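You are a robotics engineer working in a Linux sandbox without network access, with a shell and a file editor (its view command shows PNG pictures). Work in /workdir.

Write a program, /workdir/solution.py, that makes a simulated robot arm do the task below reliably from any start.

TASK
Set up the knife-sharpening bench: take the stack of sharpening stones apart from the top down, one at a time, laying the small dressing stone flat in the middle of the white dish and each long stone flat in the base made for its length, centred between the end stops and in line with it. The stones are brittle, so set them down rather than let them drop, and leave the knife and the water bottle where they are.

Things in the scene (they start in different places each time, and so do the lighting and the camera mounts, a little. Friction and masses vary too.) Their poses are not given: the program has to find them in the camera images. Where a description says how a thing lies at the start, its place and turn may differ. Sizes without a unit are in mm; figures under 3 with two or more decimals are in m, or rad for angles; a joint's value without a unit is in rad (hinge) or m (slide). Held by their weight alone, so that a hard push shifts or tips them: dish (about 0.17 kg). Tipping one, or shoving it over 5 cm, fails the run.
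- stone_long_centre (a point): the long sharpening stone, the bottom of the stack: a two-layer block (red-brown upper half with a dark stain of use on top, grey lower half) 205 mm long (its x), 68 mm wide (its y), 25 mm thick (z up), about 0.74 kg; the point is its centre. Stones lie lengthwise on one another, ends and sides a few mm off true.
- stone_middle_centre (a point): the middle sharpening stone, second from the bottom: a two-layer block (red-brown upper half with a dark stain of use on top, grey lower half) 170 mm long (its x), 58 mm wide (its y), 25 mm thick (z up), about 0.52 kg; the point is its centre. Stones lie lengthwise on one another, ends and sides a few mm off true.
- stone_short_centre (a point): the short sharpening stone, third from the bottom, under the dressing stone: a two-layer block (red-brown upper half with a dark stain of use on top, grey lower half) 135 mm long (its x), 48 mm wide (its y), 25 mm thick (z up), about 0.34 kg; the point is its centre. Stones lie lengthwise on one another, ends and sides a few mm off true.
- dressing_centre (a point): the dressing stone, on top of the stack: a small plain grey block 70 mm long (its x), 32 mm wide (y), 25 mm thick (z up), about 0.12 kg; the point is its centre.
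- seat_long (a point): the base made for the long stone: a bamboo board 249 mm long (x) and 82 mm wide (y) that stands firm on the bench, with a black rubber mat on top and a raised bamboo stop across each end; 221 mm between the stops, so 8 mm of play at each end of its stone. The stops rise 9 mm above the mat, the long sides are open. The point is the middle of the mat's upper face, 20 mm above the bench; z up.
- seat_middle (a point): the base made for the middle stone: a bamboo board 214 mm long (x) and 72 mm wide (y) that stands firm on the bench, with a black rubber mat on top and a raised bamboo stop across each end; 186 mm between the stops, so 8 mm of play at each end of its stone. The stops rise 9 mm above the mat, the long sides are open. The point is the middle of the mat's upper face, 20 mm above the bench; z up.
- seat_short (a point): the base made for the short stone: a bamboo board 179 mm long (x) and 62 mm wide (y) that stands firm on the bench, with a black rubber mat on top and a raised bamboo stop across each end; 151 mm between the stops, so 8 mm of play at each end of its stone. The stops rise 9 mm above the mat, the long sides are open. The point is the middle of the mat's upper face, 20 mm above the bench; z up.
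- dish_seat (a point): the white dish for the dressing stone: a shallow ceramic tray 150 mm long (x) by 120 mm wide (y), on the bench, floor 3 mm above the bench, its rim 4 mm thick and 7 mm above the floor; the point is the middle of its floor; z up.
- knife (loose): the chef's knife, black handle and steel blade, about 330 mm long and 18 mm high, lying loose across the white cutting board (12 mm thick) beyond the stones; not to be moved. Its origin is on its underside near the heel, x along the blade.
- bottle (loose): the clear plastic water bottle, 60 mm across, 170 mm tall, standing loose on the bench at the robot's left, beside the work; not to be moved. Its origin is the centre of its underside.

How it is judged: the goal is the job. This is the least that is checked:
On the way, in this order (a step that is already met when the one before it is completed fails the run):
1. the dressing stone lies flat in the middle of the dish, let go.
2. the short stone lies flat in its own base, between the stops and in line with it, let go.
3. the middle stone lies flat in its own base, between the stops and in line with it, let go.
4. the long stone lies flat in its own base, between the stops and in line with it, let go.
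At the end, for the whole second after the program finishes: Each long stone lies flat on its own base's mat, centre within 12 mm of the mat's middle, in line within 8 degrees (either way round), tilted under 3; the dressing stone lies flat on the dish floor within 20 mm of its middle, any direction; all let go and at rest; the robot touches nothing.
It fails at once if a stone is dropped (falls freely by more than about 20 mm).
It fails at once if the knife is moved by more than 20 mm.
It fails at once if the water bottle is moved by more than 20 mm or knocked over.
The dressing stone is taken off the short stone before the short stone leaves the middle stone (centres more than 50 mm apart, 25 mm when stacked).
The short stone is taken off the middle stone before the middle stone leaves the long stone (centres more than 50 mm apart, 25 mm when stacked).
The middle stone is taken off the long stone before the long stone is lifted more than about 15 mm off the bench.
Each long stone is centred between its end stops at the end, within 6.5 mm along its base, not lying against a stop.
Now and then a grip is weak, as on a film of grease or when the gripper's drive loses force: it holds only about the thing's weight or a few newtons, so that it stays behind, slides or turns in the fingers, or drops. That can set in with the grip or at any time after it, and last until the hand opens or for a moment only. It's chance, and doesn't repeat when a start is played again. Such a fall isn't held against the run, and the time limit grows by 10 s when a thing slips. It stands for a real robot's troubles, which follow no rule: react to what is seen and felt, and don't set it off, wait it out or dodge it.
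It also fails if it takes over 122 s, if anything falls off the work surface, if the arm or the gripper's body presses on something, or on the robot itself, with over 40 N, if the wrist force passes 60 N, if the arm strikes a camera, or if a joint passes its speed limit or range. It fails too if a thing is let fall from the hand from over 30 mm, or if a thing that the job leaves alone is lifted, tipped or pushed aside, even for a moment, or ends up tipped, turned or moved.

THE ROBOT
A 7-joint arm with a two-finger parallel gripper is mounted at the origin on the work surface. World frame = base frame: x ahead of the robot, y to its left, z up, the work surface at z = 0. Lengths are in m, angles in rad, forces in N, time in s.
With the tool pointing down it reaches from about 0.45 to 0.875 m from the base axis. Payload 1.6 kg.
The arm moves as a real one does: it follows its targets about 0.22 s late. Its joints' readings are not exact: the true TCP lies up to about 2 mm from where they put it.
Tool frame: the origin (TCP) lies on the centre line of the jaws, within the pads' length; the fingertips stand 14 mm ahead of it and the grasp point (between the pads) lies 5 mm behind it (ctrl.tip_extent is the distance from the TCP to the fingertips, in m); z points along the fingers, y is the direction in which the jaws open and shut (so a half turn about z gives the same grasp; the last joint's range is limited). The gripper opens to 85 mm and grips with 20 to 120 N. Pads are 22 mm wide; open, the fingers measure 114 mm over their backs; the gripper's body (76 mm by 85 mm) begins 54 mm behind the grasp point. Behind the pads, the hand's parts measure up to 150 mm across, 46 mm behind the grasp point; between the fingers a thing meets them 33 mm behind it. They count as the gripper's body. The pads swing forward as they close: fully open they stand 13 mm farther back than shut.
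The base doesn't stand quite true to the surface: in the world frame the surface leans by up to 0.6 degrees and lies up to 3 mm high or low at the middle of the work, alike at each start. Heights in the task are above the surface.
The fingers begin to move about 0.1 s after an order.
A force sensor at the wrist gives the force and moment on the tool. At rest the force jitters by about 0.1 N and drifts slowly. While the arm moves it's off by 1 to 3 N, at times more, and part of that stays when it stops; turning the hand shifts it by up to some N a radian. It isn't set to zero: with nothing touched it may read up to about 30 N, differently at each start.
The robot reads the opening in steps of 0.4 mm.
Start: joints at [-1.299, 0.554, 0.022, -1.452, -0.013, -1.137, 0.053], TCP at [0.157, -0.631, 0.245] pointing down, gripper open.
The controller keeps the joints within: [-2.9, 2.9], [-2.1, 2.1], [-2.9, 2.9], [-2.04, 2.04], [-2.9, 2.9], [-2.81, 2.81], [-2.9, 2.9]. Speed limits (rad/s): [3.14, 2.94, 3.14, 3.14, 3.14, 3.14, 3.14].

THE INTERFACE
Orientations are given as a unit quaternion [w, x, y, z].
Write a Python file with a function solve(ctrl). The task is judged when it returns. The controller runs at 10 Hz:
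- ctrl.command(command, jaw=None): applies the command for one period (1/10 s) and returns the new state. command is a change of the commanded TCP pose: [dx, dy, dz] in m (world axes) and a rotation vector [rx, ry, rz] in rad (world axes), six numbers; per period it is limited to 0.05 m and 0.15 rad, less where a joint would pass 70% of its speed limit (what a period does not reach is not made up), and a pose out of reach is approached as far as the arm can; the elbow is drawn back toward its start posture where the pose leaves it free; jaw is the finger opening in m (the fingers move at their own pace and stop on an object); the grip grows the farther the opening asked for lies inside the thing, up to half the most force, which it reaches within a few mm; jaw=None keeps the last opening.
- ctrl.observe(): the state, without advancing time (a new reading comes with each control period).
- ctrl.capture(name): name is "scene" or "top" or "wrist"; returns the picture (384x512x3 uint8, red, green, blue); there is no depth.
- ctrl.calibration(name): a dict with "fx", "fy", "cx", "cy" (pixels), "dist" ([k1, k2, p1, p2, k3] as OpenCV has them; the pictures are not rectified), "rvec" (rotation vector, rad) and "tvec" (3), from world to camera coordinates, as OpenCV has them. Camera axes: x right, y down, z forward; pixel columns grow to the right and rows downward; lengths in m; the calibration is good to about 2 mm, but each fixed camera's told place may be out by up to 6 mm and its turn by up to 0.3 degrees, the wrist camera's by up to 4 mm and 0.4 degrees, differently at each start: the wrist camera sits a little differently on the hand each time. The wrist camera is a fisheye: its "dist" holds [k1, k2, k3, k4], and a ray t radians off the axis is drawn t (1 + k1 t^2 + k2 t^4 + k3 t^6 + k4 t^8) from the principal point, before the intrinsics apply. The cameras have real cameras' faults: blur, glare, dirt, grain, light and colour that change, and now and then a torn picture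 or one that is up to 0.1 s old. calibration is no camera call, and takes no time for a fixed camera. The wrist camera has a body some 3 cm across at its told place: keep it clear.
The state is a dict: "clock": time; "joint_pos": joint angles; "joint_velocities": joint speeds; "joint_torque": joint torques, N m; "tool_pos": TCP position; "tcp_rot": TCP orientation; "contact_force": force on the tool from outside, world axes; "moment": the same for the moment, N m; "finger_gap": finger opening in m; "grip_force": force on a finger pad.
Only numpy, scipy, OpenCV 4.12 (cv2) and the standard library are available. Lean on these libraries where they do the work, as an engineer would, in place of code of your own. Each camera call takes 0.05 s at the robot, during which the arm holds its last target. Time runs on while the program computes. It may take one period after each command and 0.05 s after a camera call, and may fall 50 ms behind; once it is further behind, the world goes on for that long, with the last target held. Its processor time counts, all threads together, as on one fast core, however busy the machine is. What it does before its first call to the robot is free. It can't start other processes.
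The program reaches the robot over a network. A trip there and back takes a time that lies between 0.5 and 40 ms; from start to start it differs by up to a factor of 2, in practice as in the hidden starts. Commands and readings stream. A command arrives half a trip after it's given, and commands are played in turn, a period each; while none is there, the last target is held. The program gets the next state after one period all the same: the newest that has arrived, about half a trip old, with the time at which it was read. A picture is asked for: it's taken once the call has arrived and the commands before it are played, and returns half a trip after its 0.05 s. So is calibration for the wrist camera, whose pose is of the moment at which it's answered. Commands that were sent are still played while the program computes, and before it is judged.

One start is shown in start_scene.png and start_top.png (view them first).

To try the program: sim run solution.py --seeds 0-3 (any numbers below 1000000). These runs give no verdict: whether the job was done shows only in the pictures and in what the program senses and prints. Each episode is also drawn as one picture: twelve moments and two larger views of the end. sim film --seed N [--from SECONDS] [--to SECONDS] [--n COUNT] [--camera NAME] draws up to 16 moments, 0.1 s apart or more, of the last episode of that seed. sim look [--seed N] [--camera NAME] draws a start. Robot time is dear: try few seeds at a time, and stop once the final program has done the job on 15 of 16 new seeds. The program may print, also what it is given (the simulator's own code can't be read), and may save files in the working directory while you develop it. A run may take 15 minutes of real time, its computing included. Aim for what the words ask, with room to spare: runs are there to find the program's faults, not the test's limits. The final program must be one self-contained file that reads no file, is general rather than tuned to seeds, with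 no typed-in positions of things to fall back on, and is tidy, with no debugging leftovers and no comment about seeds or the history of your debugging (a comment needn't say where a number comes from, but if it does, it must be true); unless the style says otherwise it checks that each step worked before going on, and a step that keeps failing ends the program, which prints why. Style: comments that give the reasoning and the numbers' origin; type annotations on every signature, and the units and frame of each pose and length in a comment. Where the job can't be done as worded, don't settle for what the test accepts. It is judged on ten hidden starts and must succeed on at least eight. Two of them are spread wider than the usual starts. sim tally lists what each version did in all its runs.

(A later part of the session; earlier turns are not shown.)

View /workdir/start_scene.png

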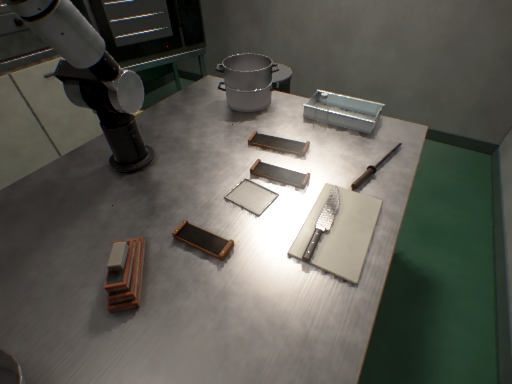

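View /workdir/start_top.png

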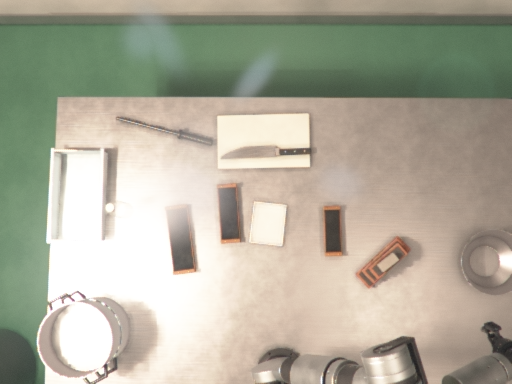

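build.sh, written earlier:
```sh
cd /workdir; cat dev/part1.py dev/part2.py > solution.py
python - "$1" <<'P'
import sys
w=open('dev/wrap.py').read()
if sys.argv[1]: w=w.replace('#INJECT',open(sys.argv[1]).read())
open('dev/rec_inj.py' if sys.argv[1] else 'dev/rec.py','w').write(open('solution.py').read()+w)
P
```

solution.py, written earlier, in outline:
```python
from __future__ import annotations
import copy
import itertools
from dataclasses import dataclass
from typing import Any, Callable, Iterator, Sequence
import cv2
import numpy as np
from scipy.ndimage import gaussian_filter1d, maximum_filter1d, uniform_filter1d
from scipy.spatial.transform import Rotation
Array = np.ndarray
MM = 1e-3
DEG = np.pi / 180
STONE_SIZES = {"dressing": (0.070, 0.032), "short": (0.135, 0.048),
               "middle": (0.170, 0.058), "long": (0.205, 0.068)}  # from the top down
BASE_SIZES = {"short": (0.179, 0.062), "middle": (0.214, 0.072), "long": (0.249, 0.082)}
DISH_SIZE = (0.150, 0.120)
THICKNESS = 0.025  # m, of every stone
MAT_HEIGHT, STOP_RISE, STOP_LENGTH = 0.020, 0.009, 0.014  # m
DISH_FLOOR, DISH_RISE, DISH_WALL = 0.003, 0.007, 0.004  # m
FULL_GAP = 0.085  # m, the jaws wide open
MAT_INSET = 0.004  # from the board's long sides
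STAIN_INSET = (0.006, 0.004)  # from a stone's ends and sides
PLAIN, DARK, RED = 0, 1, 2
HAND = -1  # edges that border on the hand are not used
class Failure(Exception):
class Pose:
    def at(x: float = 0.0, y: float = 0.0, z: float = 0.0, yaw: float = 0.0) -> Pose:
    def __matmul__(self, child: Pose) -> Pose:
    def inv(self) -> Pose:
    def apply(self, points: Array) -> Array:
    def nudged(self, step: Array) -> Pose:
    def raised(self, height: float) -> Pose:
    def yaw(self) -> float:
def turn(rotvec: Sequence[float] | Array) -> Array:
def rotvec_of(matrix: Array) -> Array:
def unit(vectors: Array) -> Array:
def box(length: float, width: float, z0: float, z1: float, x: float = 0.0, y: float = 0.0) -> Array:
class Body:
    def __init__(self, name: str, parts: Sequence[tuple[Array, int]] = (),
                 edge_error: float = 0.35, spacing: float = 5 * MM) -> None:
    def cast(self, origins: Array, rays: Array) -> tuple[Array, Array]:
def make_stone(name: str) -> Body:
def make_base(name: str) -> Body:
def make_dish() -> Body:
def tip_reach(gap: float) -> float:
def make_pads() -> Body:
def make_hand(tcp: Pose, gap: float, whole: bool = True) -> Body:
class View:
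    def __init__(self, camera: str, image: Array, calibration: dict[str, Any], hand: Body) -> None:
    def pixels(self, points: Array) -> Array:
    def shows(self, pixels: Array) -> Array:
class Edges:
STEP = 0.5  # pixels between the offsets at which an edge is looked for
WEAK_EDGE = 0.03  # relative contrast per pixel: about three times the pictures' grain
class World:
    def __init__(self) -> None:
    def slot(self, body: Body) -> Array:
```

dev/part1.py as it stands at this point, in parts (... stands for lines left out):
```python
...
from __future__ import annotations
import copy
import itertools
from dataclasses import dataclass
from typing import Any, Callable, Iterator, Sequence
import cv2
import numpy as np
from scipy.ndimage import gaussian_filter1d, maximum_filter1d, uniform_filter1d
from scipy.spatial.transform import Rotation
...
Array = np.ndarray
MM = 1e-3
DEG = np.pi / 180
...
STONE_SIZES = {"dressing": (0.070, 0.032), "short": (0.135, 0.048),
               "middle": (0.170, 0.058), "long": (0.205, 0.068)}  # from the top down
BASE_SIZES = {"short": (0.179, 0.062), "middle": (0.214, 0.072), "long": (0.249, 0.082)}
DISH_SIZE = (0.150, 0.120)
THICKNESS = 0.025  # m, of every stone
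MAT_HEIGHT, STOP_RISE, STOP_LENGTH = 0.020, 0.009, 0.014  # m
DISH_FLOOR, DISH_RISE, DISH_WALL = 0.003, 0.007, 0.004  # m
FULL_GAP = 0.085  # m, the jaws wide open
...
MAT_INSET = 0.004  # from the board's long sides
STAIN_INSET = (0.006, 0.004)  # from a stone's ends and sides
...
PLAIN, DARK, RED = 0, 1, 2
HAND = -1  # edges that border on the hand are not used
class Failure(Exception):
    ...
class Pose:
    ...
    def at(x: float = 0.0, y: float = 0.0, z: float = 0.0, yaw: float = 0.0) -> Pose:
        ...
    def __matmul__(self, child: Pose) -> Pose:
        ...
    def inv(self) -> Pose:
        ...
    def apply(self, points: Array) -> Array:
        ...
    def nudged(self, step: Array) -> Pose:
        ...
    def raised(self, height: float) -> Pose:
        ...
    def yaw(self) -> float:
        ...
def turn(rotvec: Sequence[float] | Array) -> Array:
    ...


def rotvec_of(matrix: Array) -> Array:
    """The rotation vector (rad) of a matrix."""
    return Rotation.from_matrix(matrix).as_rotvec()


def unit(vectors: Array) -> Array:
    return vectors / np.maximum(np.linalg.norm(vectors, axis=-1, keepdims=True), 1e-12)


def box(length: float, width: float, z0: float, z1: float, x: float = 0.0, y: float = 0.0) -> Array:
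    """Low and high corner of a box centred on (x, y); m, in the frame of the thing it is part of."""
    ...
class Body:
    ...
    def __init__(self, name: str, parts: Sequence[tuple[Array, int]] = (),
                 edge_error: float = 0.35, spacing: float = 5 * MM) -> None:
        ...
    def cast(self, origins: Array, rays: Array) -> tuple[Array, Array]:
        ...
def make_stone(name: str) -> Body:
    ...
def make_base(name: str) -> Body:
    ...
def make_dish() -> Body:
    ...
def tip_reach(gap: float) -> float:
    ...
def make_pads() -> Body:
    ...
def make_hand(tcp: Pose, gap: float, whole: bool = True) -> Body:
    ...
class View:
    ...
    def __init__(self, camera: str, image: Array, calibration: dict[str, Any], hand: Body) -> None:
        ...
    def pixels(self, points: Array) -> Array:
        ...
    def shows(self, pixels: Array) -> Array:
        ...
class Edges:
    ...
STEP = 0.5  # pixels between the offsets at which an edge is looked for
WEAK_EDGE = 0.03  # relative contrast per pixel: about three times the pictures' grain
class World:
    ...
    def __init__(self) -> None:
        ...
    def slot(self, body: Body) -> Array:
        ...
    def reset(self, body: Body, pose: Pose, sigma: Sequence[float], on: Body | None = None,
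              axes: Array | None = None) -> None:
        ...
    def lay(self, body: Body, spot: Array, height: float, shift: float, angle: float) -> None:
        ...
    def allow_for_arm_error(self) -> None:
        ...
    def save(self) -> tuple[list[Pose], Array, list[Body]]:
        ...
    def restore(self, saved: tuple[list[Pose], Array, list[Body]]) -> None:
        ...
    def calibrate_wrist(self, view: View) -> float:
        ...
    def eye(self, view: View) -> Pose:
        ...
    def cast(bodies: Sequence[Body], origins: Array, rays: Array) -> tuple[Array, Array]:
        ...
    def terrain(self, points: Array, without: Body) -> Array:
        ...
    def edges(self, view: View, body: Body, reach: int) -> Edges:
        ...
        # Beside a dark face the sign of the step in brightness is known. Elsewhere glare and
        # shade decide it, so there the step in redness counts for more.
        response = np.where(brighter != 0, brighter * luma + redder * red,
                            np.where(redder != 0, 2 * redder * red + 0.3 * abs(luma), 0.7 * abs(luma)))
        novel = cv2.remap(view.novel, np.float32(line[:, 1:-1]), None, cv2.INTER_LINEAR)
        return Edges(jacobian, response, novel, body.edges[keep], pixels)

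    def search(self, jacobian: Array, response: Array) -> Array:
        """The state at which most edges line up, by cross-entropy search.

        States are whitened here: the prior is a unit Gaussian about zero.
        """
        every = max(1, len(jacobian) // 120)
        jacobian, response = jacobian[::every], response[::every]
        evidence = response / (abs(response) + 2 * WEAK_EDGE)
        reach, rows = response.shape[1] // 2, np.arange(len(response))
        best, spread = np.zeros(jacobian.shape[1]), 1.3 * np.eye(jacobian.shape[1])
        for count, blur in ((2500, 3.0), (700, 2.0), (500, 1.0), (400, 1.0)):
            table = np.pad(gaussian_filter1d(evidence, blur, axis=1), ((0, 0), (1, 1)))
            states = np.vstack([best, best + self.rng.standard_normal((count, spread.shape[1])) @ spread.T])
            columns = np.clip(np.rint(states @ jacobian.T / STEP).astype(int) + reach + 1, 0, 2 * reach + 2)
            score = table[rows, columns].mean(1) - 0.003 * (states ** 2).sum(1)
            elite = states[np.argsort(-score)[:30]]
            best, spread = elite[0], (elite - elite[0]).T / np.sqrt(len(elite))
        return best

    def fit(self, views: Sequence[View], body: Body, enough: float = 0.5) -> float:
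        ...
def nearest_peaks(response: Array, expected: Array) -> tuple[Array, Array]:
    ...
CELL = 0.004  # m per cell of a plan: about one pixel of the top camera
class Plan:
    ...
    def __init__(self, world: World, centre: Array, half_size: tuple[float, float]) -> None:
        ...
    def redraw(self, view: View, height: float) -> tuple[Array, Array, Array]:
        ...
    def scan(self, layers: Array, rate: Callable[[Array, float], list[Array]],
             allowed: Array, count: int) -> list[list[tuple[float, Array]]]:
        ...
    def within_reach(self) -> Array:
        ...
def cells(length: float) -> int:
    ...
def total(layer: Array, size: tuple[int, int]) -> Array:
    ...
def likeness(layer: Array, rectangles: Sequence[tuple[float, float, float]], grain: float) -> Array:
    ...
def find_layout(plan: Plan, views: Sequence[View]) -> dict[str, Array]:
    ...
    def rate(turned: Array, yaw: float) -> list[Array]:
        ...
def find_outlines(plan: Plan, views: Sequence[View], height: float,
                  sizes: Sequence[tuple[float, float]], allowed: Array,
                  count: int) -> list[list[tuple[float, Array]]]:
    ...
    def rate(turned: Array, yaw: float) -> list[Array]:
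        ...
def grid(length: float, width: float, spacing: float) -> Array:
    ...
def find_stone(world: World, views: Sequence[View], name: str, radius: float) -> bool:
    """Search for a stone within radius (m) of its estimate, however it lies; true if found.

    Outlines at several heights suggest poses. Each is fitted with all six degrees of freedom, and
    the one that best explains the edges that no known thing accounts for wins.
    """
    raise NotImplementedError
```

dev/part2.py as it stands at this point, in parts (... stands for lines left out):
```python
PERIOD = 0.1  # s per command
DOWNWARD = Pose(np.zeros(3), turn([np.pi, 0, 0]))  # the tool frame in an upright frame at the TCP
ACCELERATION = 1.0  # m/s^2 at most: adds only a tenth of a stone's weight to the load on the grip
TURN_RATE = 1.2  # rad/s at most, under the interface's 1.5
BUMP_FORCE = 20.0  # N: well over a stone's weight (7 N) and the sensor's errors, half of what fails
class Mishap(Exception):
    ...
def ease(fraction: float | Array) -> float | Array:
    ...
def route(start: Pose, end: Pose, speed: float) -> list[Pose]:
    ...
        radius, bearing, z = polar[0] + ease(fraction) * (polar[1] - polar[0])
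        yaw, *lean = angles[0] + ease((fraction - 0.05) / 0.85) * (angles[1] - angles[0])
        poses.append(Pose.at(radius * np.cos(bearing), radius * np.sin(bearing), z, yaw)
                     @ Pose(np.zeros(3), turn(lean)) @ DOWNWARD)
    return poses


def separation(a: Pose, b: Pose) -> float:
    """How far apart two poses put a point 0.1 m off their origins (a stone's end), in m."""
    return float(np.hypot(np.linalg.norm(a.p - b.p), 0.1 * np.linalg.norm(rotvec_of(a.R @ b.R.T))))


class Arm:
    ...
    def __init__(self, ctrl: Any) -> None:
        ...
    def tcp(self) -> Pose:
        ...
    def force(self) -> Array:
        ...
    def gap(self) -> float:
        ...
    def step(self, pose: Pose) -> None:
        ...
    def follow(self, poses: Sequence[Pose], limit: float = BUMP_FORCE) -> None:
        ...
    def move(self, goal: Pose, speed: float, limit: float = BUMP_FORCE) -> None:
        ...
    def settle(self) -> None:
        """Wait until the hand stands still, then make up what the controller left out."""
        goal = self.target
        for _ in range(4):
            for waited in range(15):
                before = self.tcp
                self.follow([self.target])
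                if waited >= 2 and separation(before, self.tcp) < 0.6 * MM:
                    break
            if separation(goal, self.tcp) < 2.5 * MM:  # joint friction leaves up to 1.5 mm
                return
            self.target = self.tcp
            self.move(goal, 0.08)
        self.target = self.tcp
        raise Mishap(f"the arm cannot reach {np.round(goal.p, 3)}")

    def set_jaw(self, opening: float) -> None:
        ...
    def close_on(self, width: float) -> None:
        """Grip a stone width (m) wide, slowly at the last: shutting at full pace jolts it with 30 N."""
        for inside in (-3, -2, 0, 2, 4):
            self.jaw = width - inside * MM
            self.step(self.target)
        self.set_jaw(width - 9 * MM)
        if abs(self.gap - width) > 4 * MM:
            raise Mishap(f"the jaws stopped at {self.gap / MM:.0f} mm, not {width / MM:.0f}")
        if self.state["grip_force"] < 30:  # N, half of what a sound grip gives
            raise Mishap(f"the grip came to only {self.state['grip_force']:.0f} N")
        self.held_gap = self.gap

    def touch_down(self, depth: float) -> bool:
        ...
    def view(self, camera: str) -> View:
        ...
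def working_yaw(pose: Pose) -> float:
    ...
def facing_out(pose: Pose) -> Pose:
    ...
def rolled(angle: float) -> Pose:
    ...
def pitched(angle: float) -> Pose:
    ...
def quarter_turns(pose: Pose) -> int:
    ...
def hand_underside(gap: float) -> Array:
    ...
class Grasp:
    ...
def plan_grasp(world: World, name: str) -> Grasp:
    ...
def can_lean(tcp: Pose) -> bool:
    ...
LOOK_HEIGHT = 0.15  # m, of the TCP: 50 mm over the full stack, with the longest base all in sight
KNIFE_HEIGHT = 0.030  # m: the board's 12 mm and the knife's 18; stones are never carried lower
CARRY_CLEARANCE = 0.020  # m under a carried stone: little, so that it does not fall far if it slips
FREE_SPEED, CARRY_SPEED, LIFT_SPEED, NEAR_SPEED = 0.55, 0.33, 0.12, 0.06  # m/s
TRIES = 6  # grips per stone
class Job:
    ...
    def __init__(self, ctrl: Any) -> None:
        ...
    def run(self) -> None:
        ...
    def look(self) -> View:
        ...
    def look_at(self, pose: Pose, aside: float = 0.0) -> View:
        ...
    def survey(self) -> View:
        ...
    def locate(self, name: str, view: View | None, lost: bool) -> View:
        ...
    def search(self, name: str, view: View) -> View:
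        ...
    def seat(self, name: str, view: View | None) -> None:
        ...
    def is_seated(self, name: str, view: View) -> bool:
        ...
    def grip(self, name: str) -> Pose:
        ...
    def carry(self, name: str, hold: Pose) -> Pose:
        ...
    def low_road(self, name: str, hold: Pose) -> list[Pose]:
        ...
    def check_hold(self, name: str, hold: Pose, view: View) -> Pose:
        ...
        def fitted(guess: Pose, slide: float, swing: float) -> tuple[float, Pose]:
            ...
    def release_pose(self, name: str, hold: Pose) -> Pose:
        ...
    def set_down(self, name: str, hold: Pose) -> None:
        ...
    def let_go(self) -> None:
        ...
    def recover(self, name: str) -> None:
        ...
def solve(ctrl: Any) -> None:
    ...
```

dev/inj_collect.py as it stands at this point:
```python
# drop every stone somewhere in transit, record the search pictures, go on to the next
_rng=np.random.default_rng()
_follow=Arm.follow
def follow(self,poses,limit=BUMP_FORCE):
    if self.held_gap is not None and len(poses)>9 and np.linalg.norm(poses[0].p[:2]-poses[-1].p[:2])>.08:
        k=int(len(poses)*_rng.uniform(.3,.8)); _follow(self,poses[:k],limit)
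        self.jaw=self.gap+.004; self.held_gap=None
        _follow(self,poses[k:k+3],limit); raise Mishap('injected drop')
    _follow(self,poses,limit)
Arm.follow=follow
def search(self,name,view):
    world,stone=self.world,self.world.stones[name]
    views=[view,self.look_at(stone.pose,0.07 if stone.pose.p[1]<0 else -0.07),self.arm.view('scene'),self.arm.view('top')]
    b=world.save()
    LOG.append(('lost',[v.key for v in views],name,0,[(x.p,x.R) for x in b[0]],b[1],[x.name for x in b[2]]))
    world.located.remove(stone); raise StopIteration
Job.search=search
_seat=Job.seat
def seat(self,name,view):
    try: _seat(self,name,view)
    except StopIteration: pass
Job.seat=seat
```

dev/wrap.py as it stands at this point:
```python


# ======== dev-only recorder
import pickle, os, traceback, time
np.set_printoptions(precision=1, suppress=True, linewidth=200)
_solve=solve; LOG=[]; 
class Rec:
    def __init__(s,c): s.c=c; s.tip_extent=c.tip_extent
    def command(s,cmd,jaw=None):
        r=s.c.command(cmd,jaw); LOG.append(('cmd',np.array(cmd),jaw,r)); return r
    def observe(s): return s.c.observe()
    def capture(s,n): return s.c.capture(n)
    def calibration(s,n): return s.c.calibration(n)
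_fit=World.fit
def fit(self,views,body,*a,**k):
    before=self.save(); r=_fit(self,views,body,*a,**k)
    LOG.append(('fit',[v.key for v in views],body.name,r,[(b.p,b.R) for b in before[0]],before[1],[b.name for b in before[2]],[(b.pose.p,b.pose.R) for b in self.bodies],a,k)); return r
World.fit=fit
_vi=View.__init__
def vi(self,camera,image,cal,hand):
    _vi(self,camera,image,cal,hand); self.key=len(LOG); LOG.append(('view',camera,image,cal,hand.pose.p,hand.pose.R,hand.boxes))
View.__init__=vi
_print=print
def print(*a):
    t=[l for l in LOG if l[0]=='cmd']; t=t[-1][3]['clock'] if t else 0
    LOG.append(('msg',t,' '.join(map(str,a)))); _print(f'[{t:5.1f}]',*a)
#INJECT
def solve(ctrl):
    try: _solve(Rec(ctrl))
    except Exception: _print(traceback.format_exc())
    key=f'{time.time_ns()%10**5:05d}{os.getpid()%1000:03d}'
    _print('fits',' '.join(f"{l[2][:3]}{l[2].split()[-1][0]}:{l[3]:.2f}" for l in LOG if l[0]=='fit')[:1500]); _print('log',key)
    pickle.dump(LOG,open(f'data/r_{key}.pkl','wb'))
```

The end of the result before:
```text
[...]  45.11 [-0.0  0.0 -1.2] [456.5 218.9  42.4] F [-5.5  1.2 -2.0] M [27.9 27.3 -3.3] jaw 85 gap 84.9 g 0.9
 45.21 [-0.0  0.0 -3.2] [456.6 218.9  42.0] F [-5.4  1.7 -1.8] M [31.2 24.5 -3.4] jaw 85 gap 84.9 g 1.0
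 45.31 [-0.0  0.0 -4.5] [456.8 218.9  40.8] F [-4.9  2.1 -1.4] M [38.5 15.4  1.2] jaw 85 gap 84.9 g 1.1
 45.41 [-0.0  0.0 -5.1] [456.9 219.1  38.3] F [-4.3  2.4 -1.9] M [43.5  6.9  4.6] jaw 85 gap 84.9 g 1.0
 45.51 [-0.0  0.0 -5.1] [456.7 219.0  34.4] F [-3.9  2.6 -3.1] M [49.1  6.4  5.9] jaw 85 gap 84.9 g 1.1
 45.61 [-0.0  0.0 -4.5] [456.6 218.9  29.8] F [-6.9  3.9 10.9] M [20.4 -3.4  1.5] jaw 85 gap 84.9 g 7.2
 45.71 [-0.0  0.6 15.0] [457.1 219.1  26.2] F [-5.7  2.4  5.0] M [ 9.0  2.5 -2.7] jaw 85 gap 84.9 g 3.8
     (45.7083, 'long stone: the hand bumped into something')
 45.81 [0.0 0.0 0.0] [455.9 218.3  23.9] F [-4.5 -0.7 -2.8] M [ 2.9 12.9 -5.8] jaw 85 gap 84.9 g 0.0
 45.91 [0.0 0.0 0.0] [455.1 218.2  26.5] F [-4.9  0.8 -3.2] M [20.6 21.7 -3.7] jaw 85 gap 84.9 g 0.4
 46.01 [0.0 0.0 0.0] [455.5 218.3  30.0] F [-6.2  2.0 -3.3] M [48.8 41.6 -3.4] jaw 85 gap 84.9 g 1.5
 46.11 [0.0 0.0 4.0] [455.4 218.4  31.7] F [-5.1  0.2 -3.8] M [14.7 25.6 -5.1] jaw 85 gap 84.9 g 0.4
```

```bash
cd /workdir; python - <<'E'
s=open('dev/part1.py').read()
a=s.index("    raise NotImplementedError")
s=s[:a]+'''    stone, (length, width) = world.stones[name], STONE_SIZES[name]
    expected = stone.pose
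    world.located = [body for body in world.located if body is not stone]
    views = [world.with_known_edges_masked(view) for view in views]
    plan = Plan(world, expected.p[:2], (radius + length / 2 + 0.015,) * 2)
    allowed = np.linalg.norm(plan.xy - plan.centre, axis=-1) < radius
    bench = world.bench.pose.p[2]
    highest = world.terrain(grid(2 * radius, 2 * radius, 0.02) + expected.p, stone).max() - bench
    suggested = []
    for top in np.arange(THICKNESS, max(highest + THICKNESS, width) + 0.006, 0.0125):
        flat, on_edge = find_outlines(plan, views, top, [(length, width), (length, THICKNESS)], allowed, 2)
        for outlines, turns, tall in ((flat, 0, THICKNESS), (on_edge, 1, width)):
            for score, (x, y, yaw) in outlines:
                pose = Pose.at(x, y, bench + top - tall / 2, yaw) @ rolled(turns * np.pi / 2)
                if abs(gap_under(world, stone, pose)) < 0.022:  # room for it to be tilted
                    suggested.append((score, pose))
    guesses = [expected]
    for _, pose in sorted(suggested, key=lambda each: -each[0]):
        if len(guesses) < 6 and all(separation(pose, other) > 0.015 for other in guesses):
            guesses.append(pose)
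    before = world.save()

    def attempt(guess: Pose, shift: float, roll: float) -> tuple[float, Pose]:
        """The merit and pose (world) of a fit from guess, unsure by shift (m) and roll (rad)."""
        world.restore(before)
        world.reset(stone, guess, [shift] * 3 + [roll, roll / 2, roll / 3], on=world.bench)
        world.fit(views, stone, enough=0)
        sunk_or_floating = max(0, abs(gap_under(world, stone, stone.pose)) - 3 * MM)
        return world.evidence(views, stone) - sunk_or_floating / 0.03, stone.pose

    tried = [attempt(guess, 6 * MM, 12 * DEG) for guess in guesses]
    # An outline does not tell which face is up, nor a steep lean: try those on the best two.
    for _, pose in sorted(tried, key=lambda each: -each[0])[:2]:
        angles = (0, -30, 30, 90) if name == "dressing" else (0, -30, 30, 90, 180, 270)
        tried += [attempt(pose @ rolled(angle * DEG), 5 * MM, 10 * DEG) for angle in angles]
    merit, _ = attempt(max(tried, key=lambda each: each[0])[1], 2 * MM, 4 * DEG)
    DEBUG.append((merit, tried, guesses))
    if merit < 0.1:
        world.restore(before)
        stone.pose = expected
    return merit >= 0.1


DEBUG = []


def gap_under(world: World, stone: Body, pose: Pose) -> float:
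    """How far (m) a stone at pose (world) floats over the things under it; negative if sunk in."""
    length, width, _ = np.ptp(stone.boxes[0], axis=0) - 6 * MM  # so that a touch at its side is no support
    face = grid(length, width, 0.010)
    points = pose.apply(np.vstack([face + [0, 0, side * THICKNESS / 2] for side in (-1, 1)]))
    return float((points[:, 2] - world.terrain(points, without=stone)).min())
'''
s=s.replace('''    def search(self, jacobian''','''    def with_known_edges_masked(self, view: View) -> View:
        """A copy of view in which the edges of the located things are marked as not novel."""
        masked = copy.copy(view)
        masked.novel = np.ones_like(view.novel)
        for body in self.located:
            for pixel in self.edges(view, body, 1).pixels:
                cv2.circle(masked.novel, np.rint(16 * pixel).astype(int), 26, 0, -1, shift=4)
        return masked

    def evidence(self, views: Sequence[View], body: Body) -> float:
        """How well the pictures' novel edges bear out a body's pose.

        Each edge point that is found adds to it and each that is missing takes away. The scale is
        such that one whole outline, found crisp in every picture, gives about 0.5.
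        """
        score = 0.0
        for view in views:
            edges = self.edges(view, body, 6)
            offset, strength = nearest_peaks(edges.response, np.zeros(len(edges.ids)))
            found = strength ** 2 / (strength ** 2 + (1.5 * WEAK_EDGE) ** 2) * np.exp(-offset ** 2 / 2)
            score += float(np.sum(np.where(found > 0.45, edges.novel[:, 6], 1) * (found - 0.45)))
        outline = 2 * np.ptp(body.boxes[0], axis=0)[:2].sum() / (5 * MM)
        return score / outline / len(views)

    def search(self, jacobian''')
p2=open('dev/part2.py').read()
def cut(name):
    global p2
    a=p2.index(f"def {name}("); b=p2.index("\n\n\n",a)+3; t=p2[a:b]; p2=p2[:a]+p2[b:]; return t
moved=cut('rolled')+cut('pitched')+cut('separation')
s=s.replace("def unit(vectors",moved+"def unit(vectors")
p2=p2.replace('''            self.jaw = width - inside * MM
            self.step(self.target)
''','''            self.jaw = width - inside * MM
            # The pads tip forward as they squeeze; rising a little keeps them from pressing down.
            self.step(self.target.raised(0.3 * MM if inside >= 0 else 0))
''')
open('dev/part1.py','w').write(s); open('dev/part2.py','w').write(p2)
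E
cat > dev/inj_collect.py <<'E'
_rng=np.random.default_rng(); DROPPED=[]
_follow=Arm.follow
def follow(self,poses,limit=BUMP_FORCE):
    if self.held_gap is not None and len(poses)>7 and np.linalg.norm(poses[0].p[:2]-poses[-1].p[:2])>.08:
        k=int(len(poses)*_rng.uniform(.3,.85)); _follow(self,poses[:k],limit)
        self.jaw=self.gap+.004; self.held_gap=None; DROPPED.append(1)
        _follow(self,poses[k:k+3],limit); raise Mishap('injected drop')
    _follow(self,poses,limit)
Arm.follow=follow
_search=Job.search
def search(self,name,view):
    v=_search(self,name,view)
    if DROPPED: DROPPED.clear(); raise StopIteration
    return v
Job.search=search
_seat=Job.seat
def seat(self,name,view):
    try: _seat(self,name,view)
    except StopIteration: pass
    except Failure as e: print(e); DROPPED.clear()
Job.seat=seat
E
python - <<'E'
s=open('/workdir/dev/wrap.py').read()
s=s.replace("#INJECT",'''_fs=find_stone
def find_stone(world,views,name,*a):
    b=world.save(); LOG.append(('lost',[v.key for v in views],name,a,[(x.p,x.R) for x in b[0]],b[1],[x.name for x in b[2]]))
    World.fit=_fit; t=time.process_time(); r=_fs(world,views,name,*a); World.fit=fit
    p=world.stones[name].pose; print('search',name,r,round(time.process_time()-t,2),'s',p.p*1e3,Rotation.from_matrix(p.R).as_euler('ZYX',degrees=True)); return r
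#INJECT''')
open('/workdir/dev/wrap.py','w').write(s)
E
sh dev/build.sh dev/inj_collect.py; sim run dev/rec_inj.py --seeds 5-8 | grep -v "fits\|hold"
```

```text
seed 5: ran (66.71 s, 8.53 s of it while the program computed)
  peaks (forces smoothed over 0.04 s; joint_speed as a share of its limit): {'wrist_N': 12.83, 'joint_speed': 0.22}
  printed:
    [ 12.4] dish 0.53883296251297 0.16331131756305695
    [ 18.2] dressing stone: injected drop
    [ 21.1] search dressing True 0.68 s [ 569.2 -185.3   14.5] [ 8.4  1.4 -0.2]
    [ 30.0] short stone: injected drop
    [ 33.8] search short True 1.64 s [ 655.9 -202.7   25.7] [-21.1  13.8   1. ]
    [ 43.9] middle stone: injected drop
    [ 47.6] search middle False 1.96 s [ 599.9 -153.7   12.5] [-11.3   0.    0. ]
    [ 47.6] lost
    [ 59.0] long stone: injected drop
    [ 62.7] search long True 2.0 s [563.   31.5  12.2] [-10.6   0.1  -0.3]
    log 83182336
seed 6: ran (78.76 s, 9.47 s of it while the program computed)
  peaks (forces smoothed over 0.04 s; joint_speed as a share of its limit): {'wrist_N': 21.18, 'joint_speed': 0.27}
  printed:
    [ 12.7] dish 0.534766674041748 0.130876362323761
    [ 16.5] dressing stone: the grip came to only 5 N
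    [ 19.5] search dressing True 0.71 s [ 432.8 -409.1   84.2] [11.2  1.  -2.2]
    [ 26.8] dressing stone: injected drop
    [ 30.6] search dressing True 0.67 s [ 534.9 -144.7    9.2] [ 57.   -1.9 179.7]
    [ 39.2] short stone: injected drop
    [ 42.9] search short True 1.59 s [ 493.  -337.6   10.5] [3.7 0.1 2.2]
    [ 54.7] middle stone: injected drop
    [ 58.5] search middle True 1.86 s [521.8 241.1  14.3] [ 9.5  0.1 -4.1]
    [ 70.9] long stone: injected drop
    [ 74.6] search long True 2.01 s [586.2  37.7  18.6] [ -4.   -0.3 -11.3]
    log 37703338
seed 7: ran (65.95 s, 8.79 s of it while the program computed)
  peaks (forces smoothed over 0.04 s; joint_speed as a share of its limit): {'wrist_N': 21.43, 'joint_speed': 0.42}
  printed:
    [ 11.5] dish 0.5157310962677002 0.16330935060977936
    [ 17.4] dressing stone: injected drop
    [ 20.9] search dressing True 0.66 s [593.8 140.8  15.8] [16.2  0.6  4.2]
    [ 30.1] short stone: injected drop
    [ 33.9] search short True 1.6 s [ 553.9 -315.9   10.8] [13.5 -0.2 -0.4]
    [ 43.6] middle stone: injected drop
    [ 47.5] search middle True 1.95 s [529.4  65.3  28.6] [ 24.1  -3.9 -20.8]
    [ 57.8] long stone: injected drop
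    [ 61.7] search long True 2.14 s [ 543.8 -151.    23.5] [ 17.3   2.1 -15.5]
    log 90898335
seed 8: ran (69.78 s, 8.68 s of it while the program computed)
  peaks (forces smoothed over 0.04 s; joint_speed as a share of its limit): {'wrist_N': 12.1, 'joint_speed': 0.45}
  printed:
    [ 12.5] dish 0.5248486399650574 0.1819327175617218
    [ 19.2] dressing stone: injected drop
    [ 23.5] search dressing True 0.66 s [590.7 -50.2  10. ] [  11.7   -0.8 -179.7]
    [ 32.6] short stone: injected drop
    [ 36.3] search short True 1.59 s [ 447.2 -354.9    6.5] [ 57.6   0.2 178.5]
    [ 46.6] middle stone: injected drop
    [ 50.4] search middle True 1.95 s [ 591.5 -214.3   24.3] [42.2 -8.7 -5.6]
    [ 61.9] long stone: injected drop
    [ 65.5] search long True 2.1 s [ 460.9 -131.7   22.5] [-14.2   0.5  18.3]
    log 20205334
seed 5 drawn, picture: /workdir/pics/film_25_5.png
seed 6 drawn, picture: /workdir/pics/film_25_6.png
seed 7 drawn, picture: /workdir/pics/film_25_7.png
seed 8 drawn, picture: /workdir/pics/film_25_8.png
4 run
```

```bash
cd /workdir; cat > dev/rl.py <<'E'
import sys; sys.path.insert(0,'/workdir')
from solution import *
import solution as S
import pickle,glob,time
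np.set_printoptions(precision=1,suppress=True,linewidth=200)
def view(l):
    h=Body('hand'); h.boxes=l[6]; h.looks=np.full(len(l[6]),HAND); h.pose=Pose(l[4],l[5]); return View(l[1],l[2],l[3],h)
def world(l):
    w=World()
    for b,(p,R) in zip(w.bodies,l[4]): b.pose=Pose(p,R)
    w.cov=l[5].copy(); w.located=[b for b in w.bodies if b.name in l[6]]; return w
def draw(w,v,b,k=3,size=(330,400),c=None,dots=True):
    im=cv2.resize(v.image[...,::-1],None,fx=k,fy=k,interpolation=cv2.INTER_CUBIC)
    e=w.edges(v,b,6)
    if len(e.ids) and dots:
        o,s=nearest_peaks(e.response,np.zeros(len(e.ids)))
        for p,oo,ss in zip(e.pixels,o,s): cv2.circle(im,tuple(np.round((p+.5)*k-.5).astype(int)),1,(0,255,0) if ss>WEAK_EDGE and abs(oo)<1.05 else (0,0,255),-1)
    c=v.pixels(w.eye(v).inv().apply(b.pose.p if c is None else c))*k
    return cv2.getRectSubPix(im,size,(float(c[0]),float(c[1])))
def sheet(ims,n):
    ims=ims+[ims[0]*0]*(-len(ims)%n); cv2.imwrite('/workdir/m.png',np.vstack([np.hstack(ims[i:i+n]) for i in range(0,len(ims),n)]))
eul=lambda p:Rotation.from_matrix(p.R).as_euler('ZYX',degrees=True)
E
cat > dev/lost.py <<'E'
from rl import *
out=[]
for key in sys.argv[1:]:
    L=pickle.load(open(f'data/r_{key}.pkl','rb'))
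    for l in L:
        if l[0]!='lost': continue
        w=world(l); vs=[view(L[i]) for i in l[1]][:3]; st=w.stones[l[2]]; e=st.pose; t=time.process_time()
        r=find_stone(w,vs,l[2],.1); t=time.process_time()-t
        m,tr=S.DEBUG[-1][:2]
        print(len(out),key,l[2],r,f'{t:.1f}s merit {m:.2f}',(st.pose.p-e.p)*1e3,eul(st.pose)-[e.yaw/DEG,0,0],'gap',round(gap_under(w,st,st.pose)*1e3,1),' '.join(f'{x[0]:.2f}' for x in tr))
        im=np.hstack([draw(w,vs[0],st,3,(270,360)),draw(w,vs[1],st,3,(220,360),dots=False)]); cv2.putText(im,f'{len(out)} {l[2]}',(3,18),0,.6,(0,255,255),2); out.append(im)
sheet(out,4)
E
export OMP_NUM_THREADS=1; python dev/lost.py 83182336 37703338 90898335 20205334
```

View /workdir/m.png

```text
0 83182336 dressing True 0.6s merit 0.34 [ 9.5 40.5  0.6] [20.5  0.7 -5. ] gap -2.3 -0.40 0.37 0.15 -0.33 -0.08 -0.15 0.37 0.37 0.30 0.18 0.15 0.08 0.12 0.27
1 83182336 short True 1.5s merit 0.99 [ -2.3 -15.2  13.2] [-2.7 13.9  1.1] gap 0.8 0.99 0.98 1.00 -0.41 -0.86 -1.07 0.99 0.99 0.99 -0.16 -0.08 -0.57 0.98 0.99 0.98 -0.15 -0.09 -0.58
2 83182336 middle False 1.8s merit -0.49 [0. 0. 0.] [-0.  0.  0.] gap -54.1 -0.55 -0.48 -0.87 -1.07 -0.86 -0.85 -0.49 -0.48 -0.50 -0.87 -0.85 -0.80 -0.49 -0.48 -0.50 -0.90 -0.81 -0.72
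3 83182336 long True 1.8s merit 0.82 [ 6.8  5.8 -0.3] [ 3.9  0.  -0.3] gap -1.1 0.82 0.82 -0.28 -0.25 -0.11 -0.45 0.82 0.71 0.82 -1.11 0.28 -0.86 0.82 0.69 0.82 -1.13 0.31 -0.79
4 37703338 dressing True 0.6s merit 0.13 [ 0.9  1.  71.7] [ 0.3  1.1 -1.9] gap -2.1 -2.33 -0.16 0.14 -0.98 -0.28 -0.59 0.11 0.03 -0.04 -0.12 -0.13 -0.46 -0.16 0.08
5 37703338 dressing True 0.6s merit 0.19 [-5.1 33.6 -3.4] [ 55.4  -1.9 179.8] gap -2.6 -0.47 0.14 0.19 -0.35 -0.71 -0.55 0.19 0.15 0.11 0.12 0.10 0.13 0.03 0.19
6 37703338 short True 1.6s merit 0.81 [-17.2 -11.   -2. ] [-3.7  0.1  2.1] gap -0.2 0.81 0.80 0.81 -0.63 -0.83 -0.74 0.81 0.81 0.81 -0.58 -0.33 -0.50 0.81 0.80 0.80 -0.55 -0.23 -0.45
7 37703338 middle True 1.8s merit 0.89 [  5.3 -13.8   1.7] [ 0.9  0.1 -3.9] gap -0.4 0.89 0.89 -0.41 -0.94 -0.39 -0.50 0.89 0.88 0.87 -0.83 -0.01 -0.83 0.89 0.89 0.86 -0.79 -0.01 -0.58
8 37703338 long True 2.1s merit 0.78 [20.1 15.9  6.1] [ -0.7  -0.3 -11.3] gap 0.1 0.29 0.78 0.78 -0.67 -1.19 -1.21 0.78 0.78 -0.07 -1.23 0.09 -0.81 0.78 0.78 0.77 -1.14 0.08 -0.88
9 90898335 dressing True 0.6s merit 0.30 [24.3 -1.3  2.3] [0.1 0.7 1.1] gap -3.1 0.23 0.00 0.30 -0.56 -0.53 -0.38 0.30 0.21 0.06 0.04 0.29 0.18 0.08 0.03
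10 90898335 short True 1.7s merit 1.58 [-0.4 44.1 -1.7] [10.6 -0.2 -0.5] gap -0.9 -0.82 1.58 -0.66 -1.02 -0.94 -1.00 1.58 1.40 1.58 -0.98 0.01 -0.59 -0.59 -1.02 -0.10 0.01 0.72 1.58
11 90898335 middle True 1.9s merit 1.00 [ -6.2 -12.9  16.1] [ -0.4  -3.9 -20.8] gap 2.0 1.00 0.99 0.98 -0.23 0.98 -0.49 1.00 1.00 1.00 -0.19 0.29 -0.27 1.00 1.00 1.00 -0.22 0.30 -0.21
12 90898335 long True 2.1s merit 1.14 [19.5 29.5 11. ] [  4.    2.1 -15.5] gap 1.2 0.03 1.13 -1.22 1.10 -0.28 -0.87 1.14 1.15 0.92 -0.37 0.23 -0.41 1.14 1.15 0.96 -0.39 0.18 -0.40
13 20205334 dressing True 0.6s merit 0.36 [-1.3 -7.5 -2.4] [-8.  -0.8  0.3] gap -1.8 0.19 0.36 0.20 -0.09 0.18 0.27 0.35 0.07 0.16 0.20 0.36 0.26 0.18 0.22
14 20205334 short True 1.6s merit 0.51 [-41.6  29.3  -6. ] [ 17.9   0.2 178.5] gap -3.9 -1.63 -0.18 -0.32 -1.00 -0.14 -0.69 -0.12 -0.13 -0.17 -0.51 0.54 -0.50 -0.19 -0.12 -0.18 -0.74 0.60 -0.64
15 20205334 middle True 1.9s merit 1.12 [ -9.3 -19.4  11.8] [ 4.1 -8.8 -5.6] gap -1.0 0.48 1.12 -0.92 -0.32 -0.85 -0.80 1.12 1.11 1.11 -1.07 0.15 -0.23 1.12 0.48 1.12 -0.90 0.10 -0.65
16 20205334 long True 2.1s merit 1.17 [  4.8 -50.4  10. ] [-15.2   0.5  18.3] gap 0.7 -1.12 1.17 -0.36 -0.74 -0.59 -0.58 1.17 1.17 1.17 -0.87 0.31 -0.35 1.16 0.33 1.17 -0.31 -0.53 -0.61
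```

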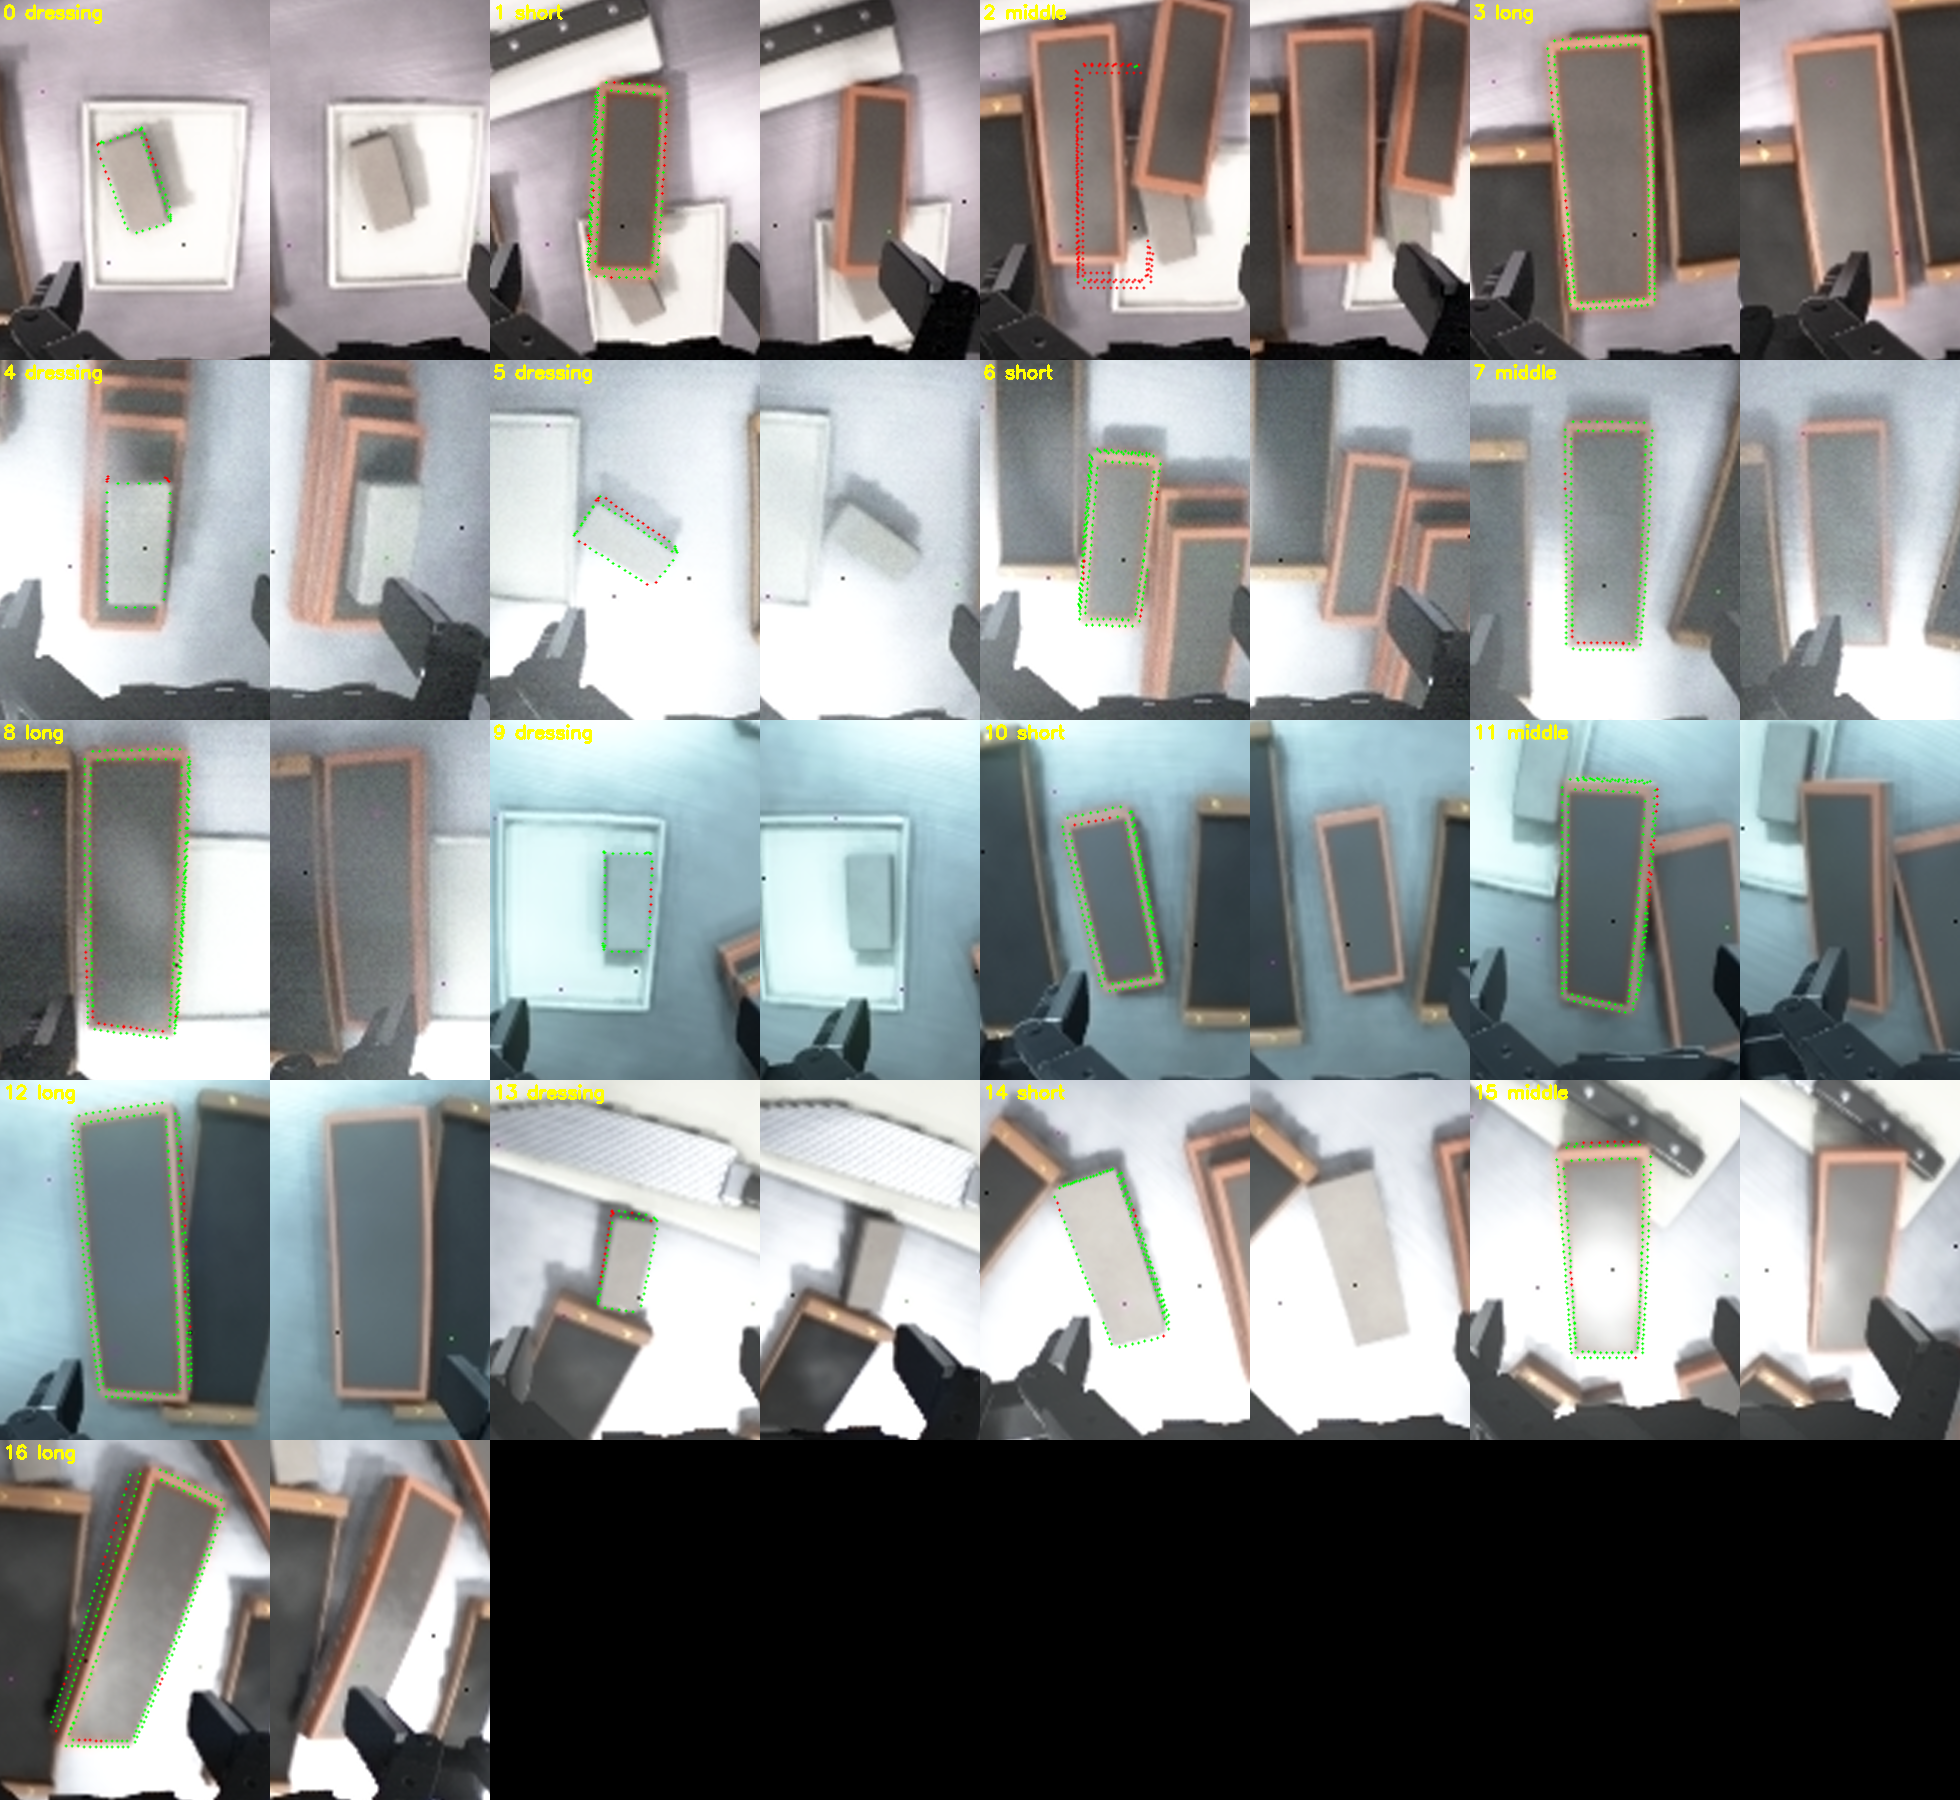

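```bash
cd /workdir; export OMP_NUM_THREADS=1; cat > dev/bias.py <<'E'
from rl import *
from collections import defaultdict
D=defaultdict(list); M=[]
for f in glob.glob('data/r_*.pkl'):
    L=pickle.load(open(f,'rb')); first=True
    for l in L:
        if l[0]=='fit' and l[2]=='pads':
            v=view(L[l[1][0]]); w=World(); w.calibrate_wrist(v); M.append(v.hand.pose.R.T@v.told.R@w.mounts['wrist'].pose.p*1e3)
        if l[0]!='fit' or l[2]=='pads' or len(l[1])>1 or L[l[1][0]][1]!='wrist' or l[3]<.6: continue
        w=world(l)
        for b,(p,R) in zip(w.bodies,l[7]): b.pose=Pose(p,R)
        v=view(L[l[1][0]]); b=[b for b in w.bodies if b.name==l[2]][0]
        if v.hand.pose.p[2]<.14: continue
        e=w.edges(v,b,8); o,s=nearest_peaks(e.response,np.zeros(len(e.ids)))
        for i in np.unique(e.ids):
            m=(e.ids==i); g=m&(s>WEAK_EDGE)
            if g.sum()<4: continue
            pt=b.points[b.edges==i].mean(0); t=b.tangents[b.edges==i][0]
            if t[2]: continue
            out=np.array([0,np.sign(pt[1]),0]) if t[0] else np.array([np.sign(pt[0]),0,0])
            k=e.jacobian[g,:3]@(b.pose.R@out)
            D[(b.name.split()[-1] if 'dress' not in b.name else 'dress',i//12,'side' if t[0] else 'end',round(pt[2]*1e3))].append((np.median(o[g]/k)*1e3,np.median(o[g]*np.sign(k)),np.median(s[m]),np.mean((abs(o[m])<1.05)&(s[m]>WEAK_EDGE))))
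for k in sorted(D):
    a=np.array(D[k])
    if len(a)>8: print(k,len(a),'outward mm %.2f +- %.2f px %.2f strength %.2f inl %.2f'%(np.median(a[:,0]),a[:,0].std(),np.median(a[:,1]),np.median(a[:,2]),a[:,3].mean()))
print(np.array(M),np.mean(M,0))
E
python dev/bias.py
cat > dev/pg.py <<'E'
from rl import *
n=0
for key in sys.argv[1:]:
    L=pickle.load(open(f'data/r_{key}.pkl','rb'))
    for l in L:
        if l[0]!='lost': continue
        w=world(l); vs=[view(L[i]) for i in l[1]][:3]; st=w.stones[l[2]]
        if find_stone(w,vs,l[2],.1):
            t=time.process_time()
            try: g=plan_grasp(w,l[2]); h=g.tcp.inv()@st.pose; print(n,l[2],h.p*1e3,'depth',round((tip_reach(g.width)-h.p[2])*1e3+12.5,1),'open',round((g.opening-g.width)*1e3),eul(g.tcp@DOWNWARD),round(time.process_time()-t,2))
            except Failure as e: print(n,e,round(time.process_time()-t,2))
        n+=1
E
python dev/pg.py 83182336 37703338 90898335 20205334
```

```bash
cd /workdir; mkdir -p looks; time (for s in $(seq 100 147); do p=$(sim look --seed $s --camera top | awk '{print $2}'); mv $p looks/top_$s.png; done); ls looks | wc -l
```

```text
('base', np.int64(0), 'side', -2) 70 outward mm 0.28 +- 1.33 px 0.13 strength 0.08 inl 0.76
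('base', np.int64(1), 'end', 0) 60 outward mm 1.27 +- 1.68 px 0.60 strength 0.41 inl 0.69
('base', np.int64(1), 'side', 0) 61 outward mm -0.38 +- 1.02 px -0.16 strength 0.31 inl 0.95
('base', np.int64(2), 'end', 9) 31 outward mm -1.58 +- 0.99 px -0.54 strength 0.10 inl 0.87
('base', np.int64(3), 'end', 9) 72 outward mm -0.24 +- 0.62 px -0.12 strength 0.18 inl 0.98
('dish', np.int64(0), 'side', 0) 11 outward mm 0.88 +- 0.89 px 0.38 strength 0.08 inl 0.92
('dish', np.int64(1), 'end', 7) 12 outward mm -0.15 +- 1.94 px -0.05 strength 0.17 inl 0.73
('dish', np.int64(2), 'side', 7) 12 outward mm -0.07 +- 1.47 px -0.03 strength 0.17 inl 0.88
('dish', np.int64(3), 'end', 7) 12 outward mm 0.87 +- 1.36 px 0.41 strength 0.16 inl 0.75
('dish', np.int64(4), 'side', 7) 11 outward mm 0.53 +- 0.95 px 0.24 strength 0.12 inl 0.91
('dress', np.int64(0), 'end', -12) 9 outward mm -0.99 +- 0.76 px -0.51 strength 0.15 inl 0.80
('dress', np.int64(0), 'end', 12) 34 outward mm -0.78 +- 1.08 px -0.39 strength 0.20 inl 0.90
('dress', np.int64(0), 'side', -12) 11 outward mm -0.59 +- 0.36 px -0.30 strength 0.28 inl 0.99
('dress', np.int64(0), 'side', 12) 34 outward mm -0.30 +- 0.61 px -0.16 strength 0.18 inl 0.96
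('stone', np.int64(0), 'end', -12) 19 outward mm 0.14 +- 0.35 px 0.07 strength 0.41 inl 1.00
('stone', np.int64(0), 'end', 0) 19 outward mm 0.35 +- 0.25 px 0.20 strength 0.42 inl 1.00
('stone', np.int64(1), 'end', 0) 19 outward mm 0.35 +- 0.25 px 0.20 strength 0.42 inl 1.00
('stone', np.int64(1), 'end', 12) 100 outward mm 0.70 +- 1.12 px 0.38 strength 0.25 inl 0.93
('stone', np.int64(1), 'side', 13) 112 outward mm 0.57 +- 0.80 px 0.28 strength 0.12 inl 0.86
('stone', np.int64(2), 'end', 12) 120 outward mm -0.35 +- 0.73 px -0.17 strength 0.26 inl 0.97
('stone', np.int64(2), 'end', 13) 120 outward mm -0.38 +- 0.73 px -0.18 strength 0.26 inl 0.97
('stone', np.int64(2), 'side', 13) 240 outward mm -0.41 +- 0.44 px -0.21 strength 0.22 inl 0.96
[[ 1.   0.1  1.6]
 [-1.6 -1.7 -0.5]
 [ 3.7 -1.4  0.4]
 [-0.1 -1.  -1. ]
 [-1.6 -1.7 -0.5]
 [ 1.  -2.1  3.3]
 [ 2.4  1.6  1.1]
 [ 2.   0.5  1.7]
 [ 0.7 -1.   2.1]] [ 0.8 -0.7  0.9]
0 dressing [ 0.  -0.   8.4] depth 17.0 open 12 [ 7.8  0.7 -5. ] 0.0
1 short [0.  0.  2.9] depth 20.5 open 20 [-21.1  13.9   1.1] 0.0
3 there is no room for the fingers beside the long stone 0.05
4 dressing [0.  0.  4.9] depth 20.5 open 20 [11.2  1.1 -1.9] 0.0
5 dressing [-0.   0.   8.4] depth 17.0 open 20 [57.  -1.9 -0.2] 0.0
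6 there is no room for the fingers beside the short stone 0.06
7 middle [0. 0. 1.] depth 20.5 open 12 [ 9.5  0.1 -3.9] 0.0
8 long [-12.    0.   13.6] depth 5.5 open 17 [ -4.   -0.3 -11.3] 0.04
9 dressing [ 0.   0.  14.4] depth 11.0 open 20 [14.9  0.7  1.1] 0.01
10 short [-0.   0.   2.9] depth 20.5 open 20 [13.5 -0.2 -0.5] 0.0
11 middle [12.  -0.   4.5] depth 17.0 open 20 [ 24.1  -3.9 -20.8] 0.0
12 long [-0.   0.  -1.4] depth 20.5 open 17 [ 17.3   2.1 -15.5] 0.0
13 dressing [ 0.  -0.   4.9] depth 20.5 open 20 [11.7 -0.8  0.3] 0.0
14 short [0.  0.  6.4] depth 17.0 open 20 [57.6  0.2 -1.5] 0.0
15 middle [0. 0. 1.] depth 20.5 open 20 [42.2 -8.8 -5.6] 0.0
16 long [ 0.  -0.   2.1] depth 17.0 open 17 [-14.2   0.5  18.3] 0.0
```

```text
48

real	1m14.767s
user	0m1.325s
sys	0m0.349s
```

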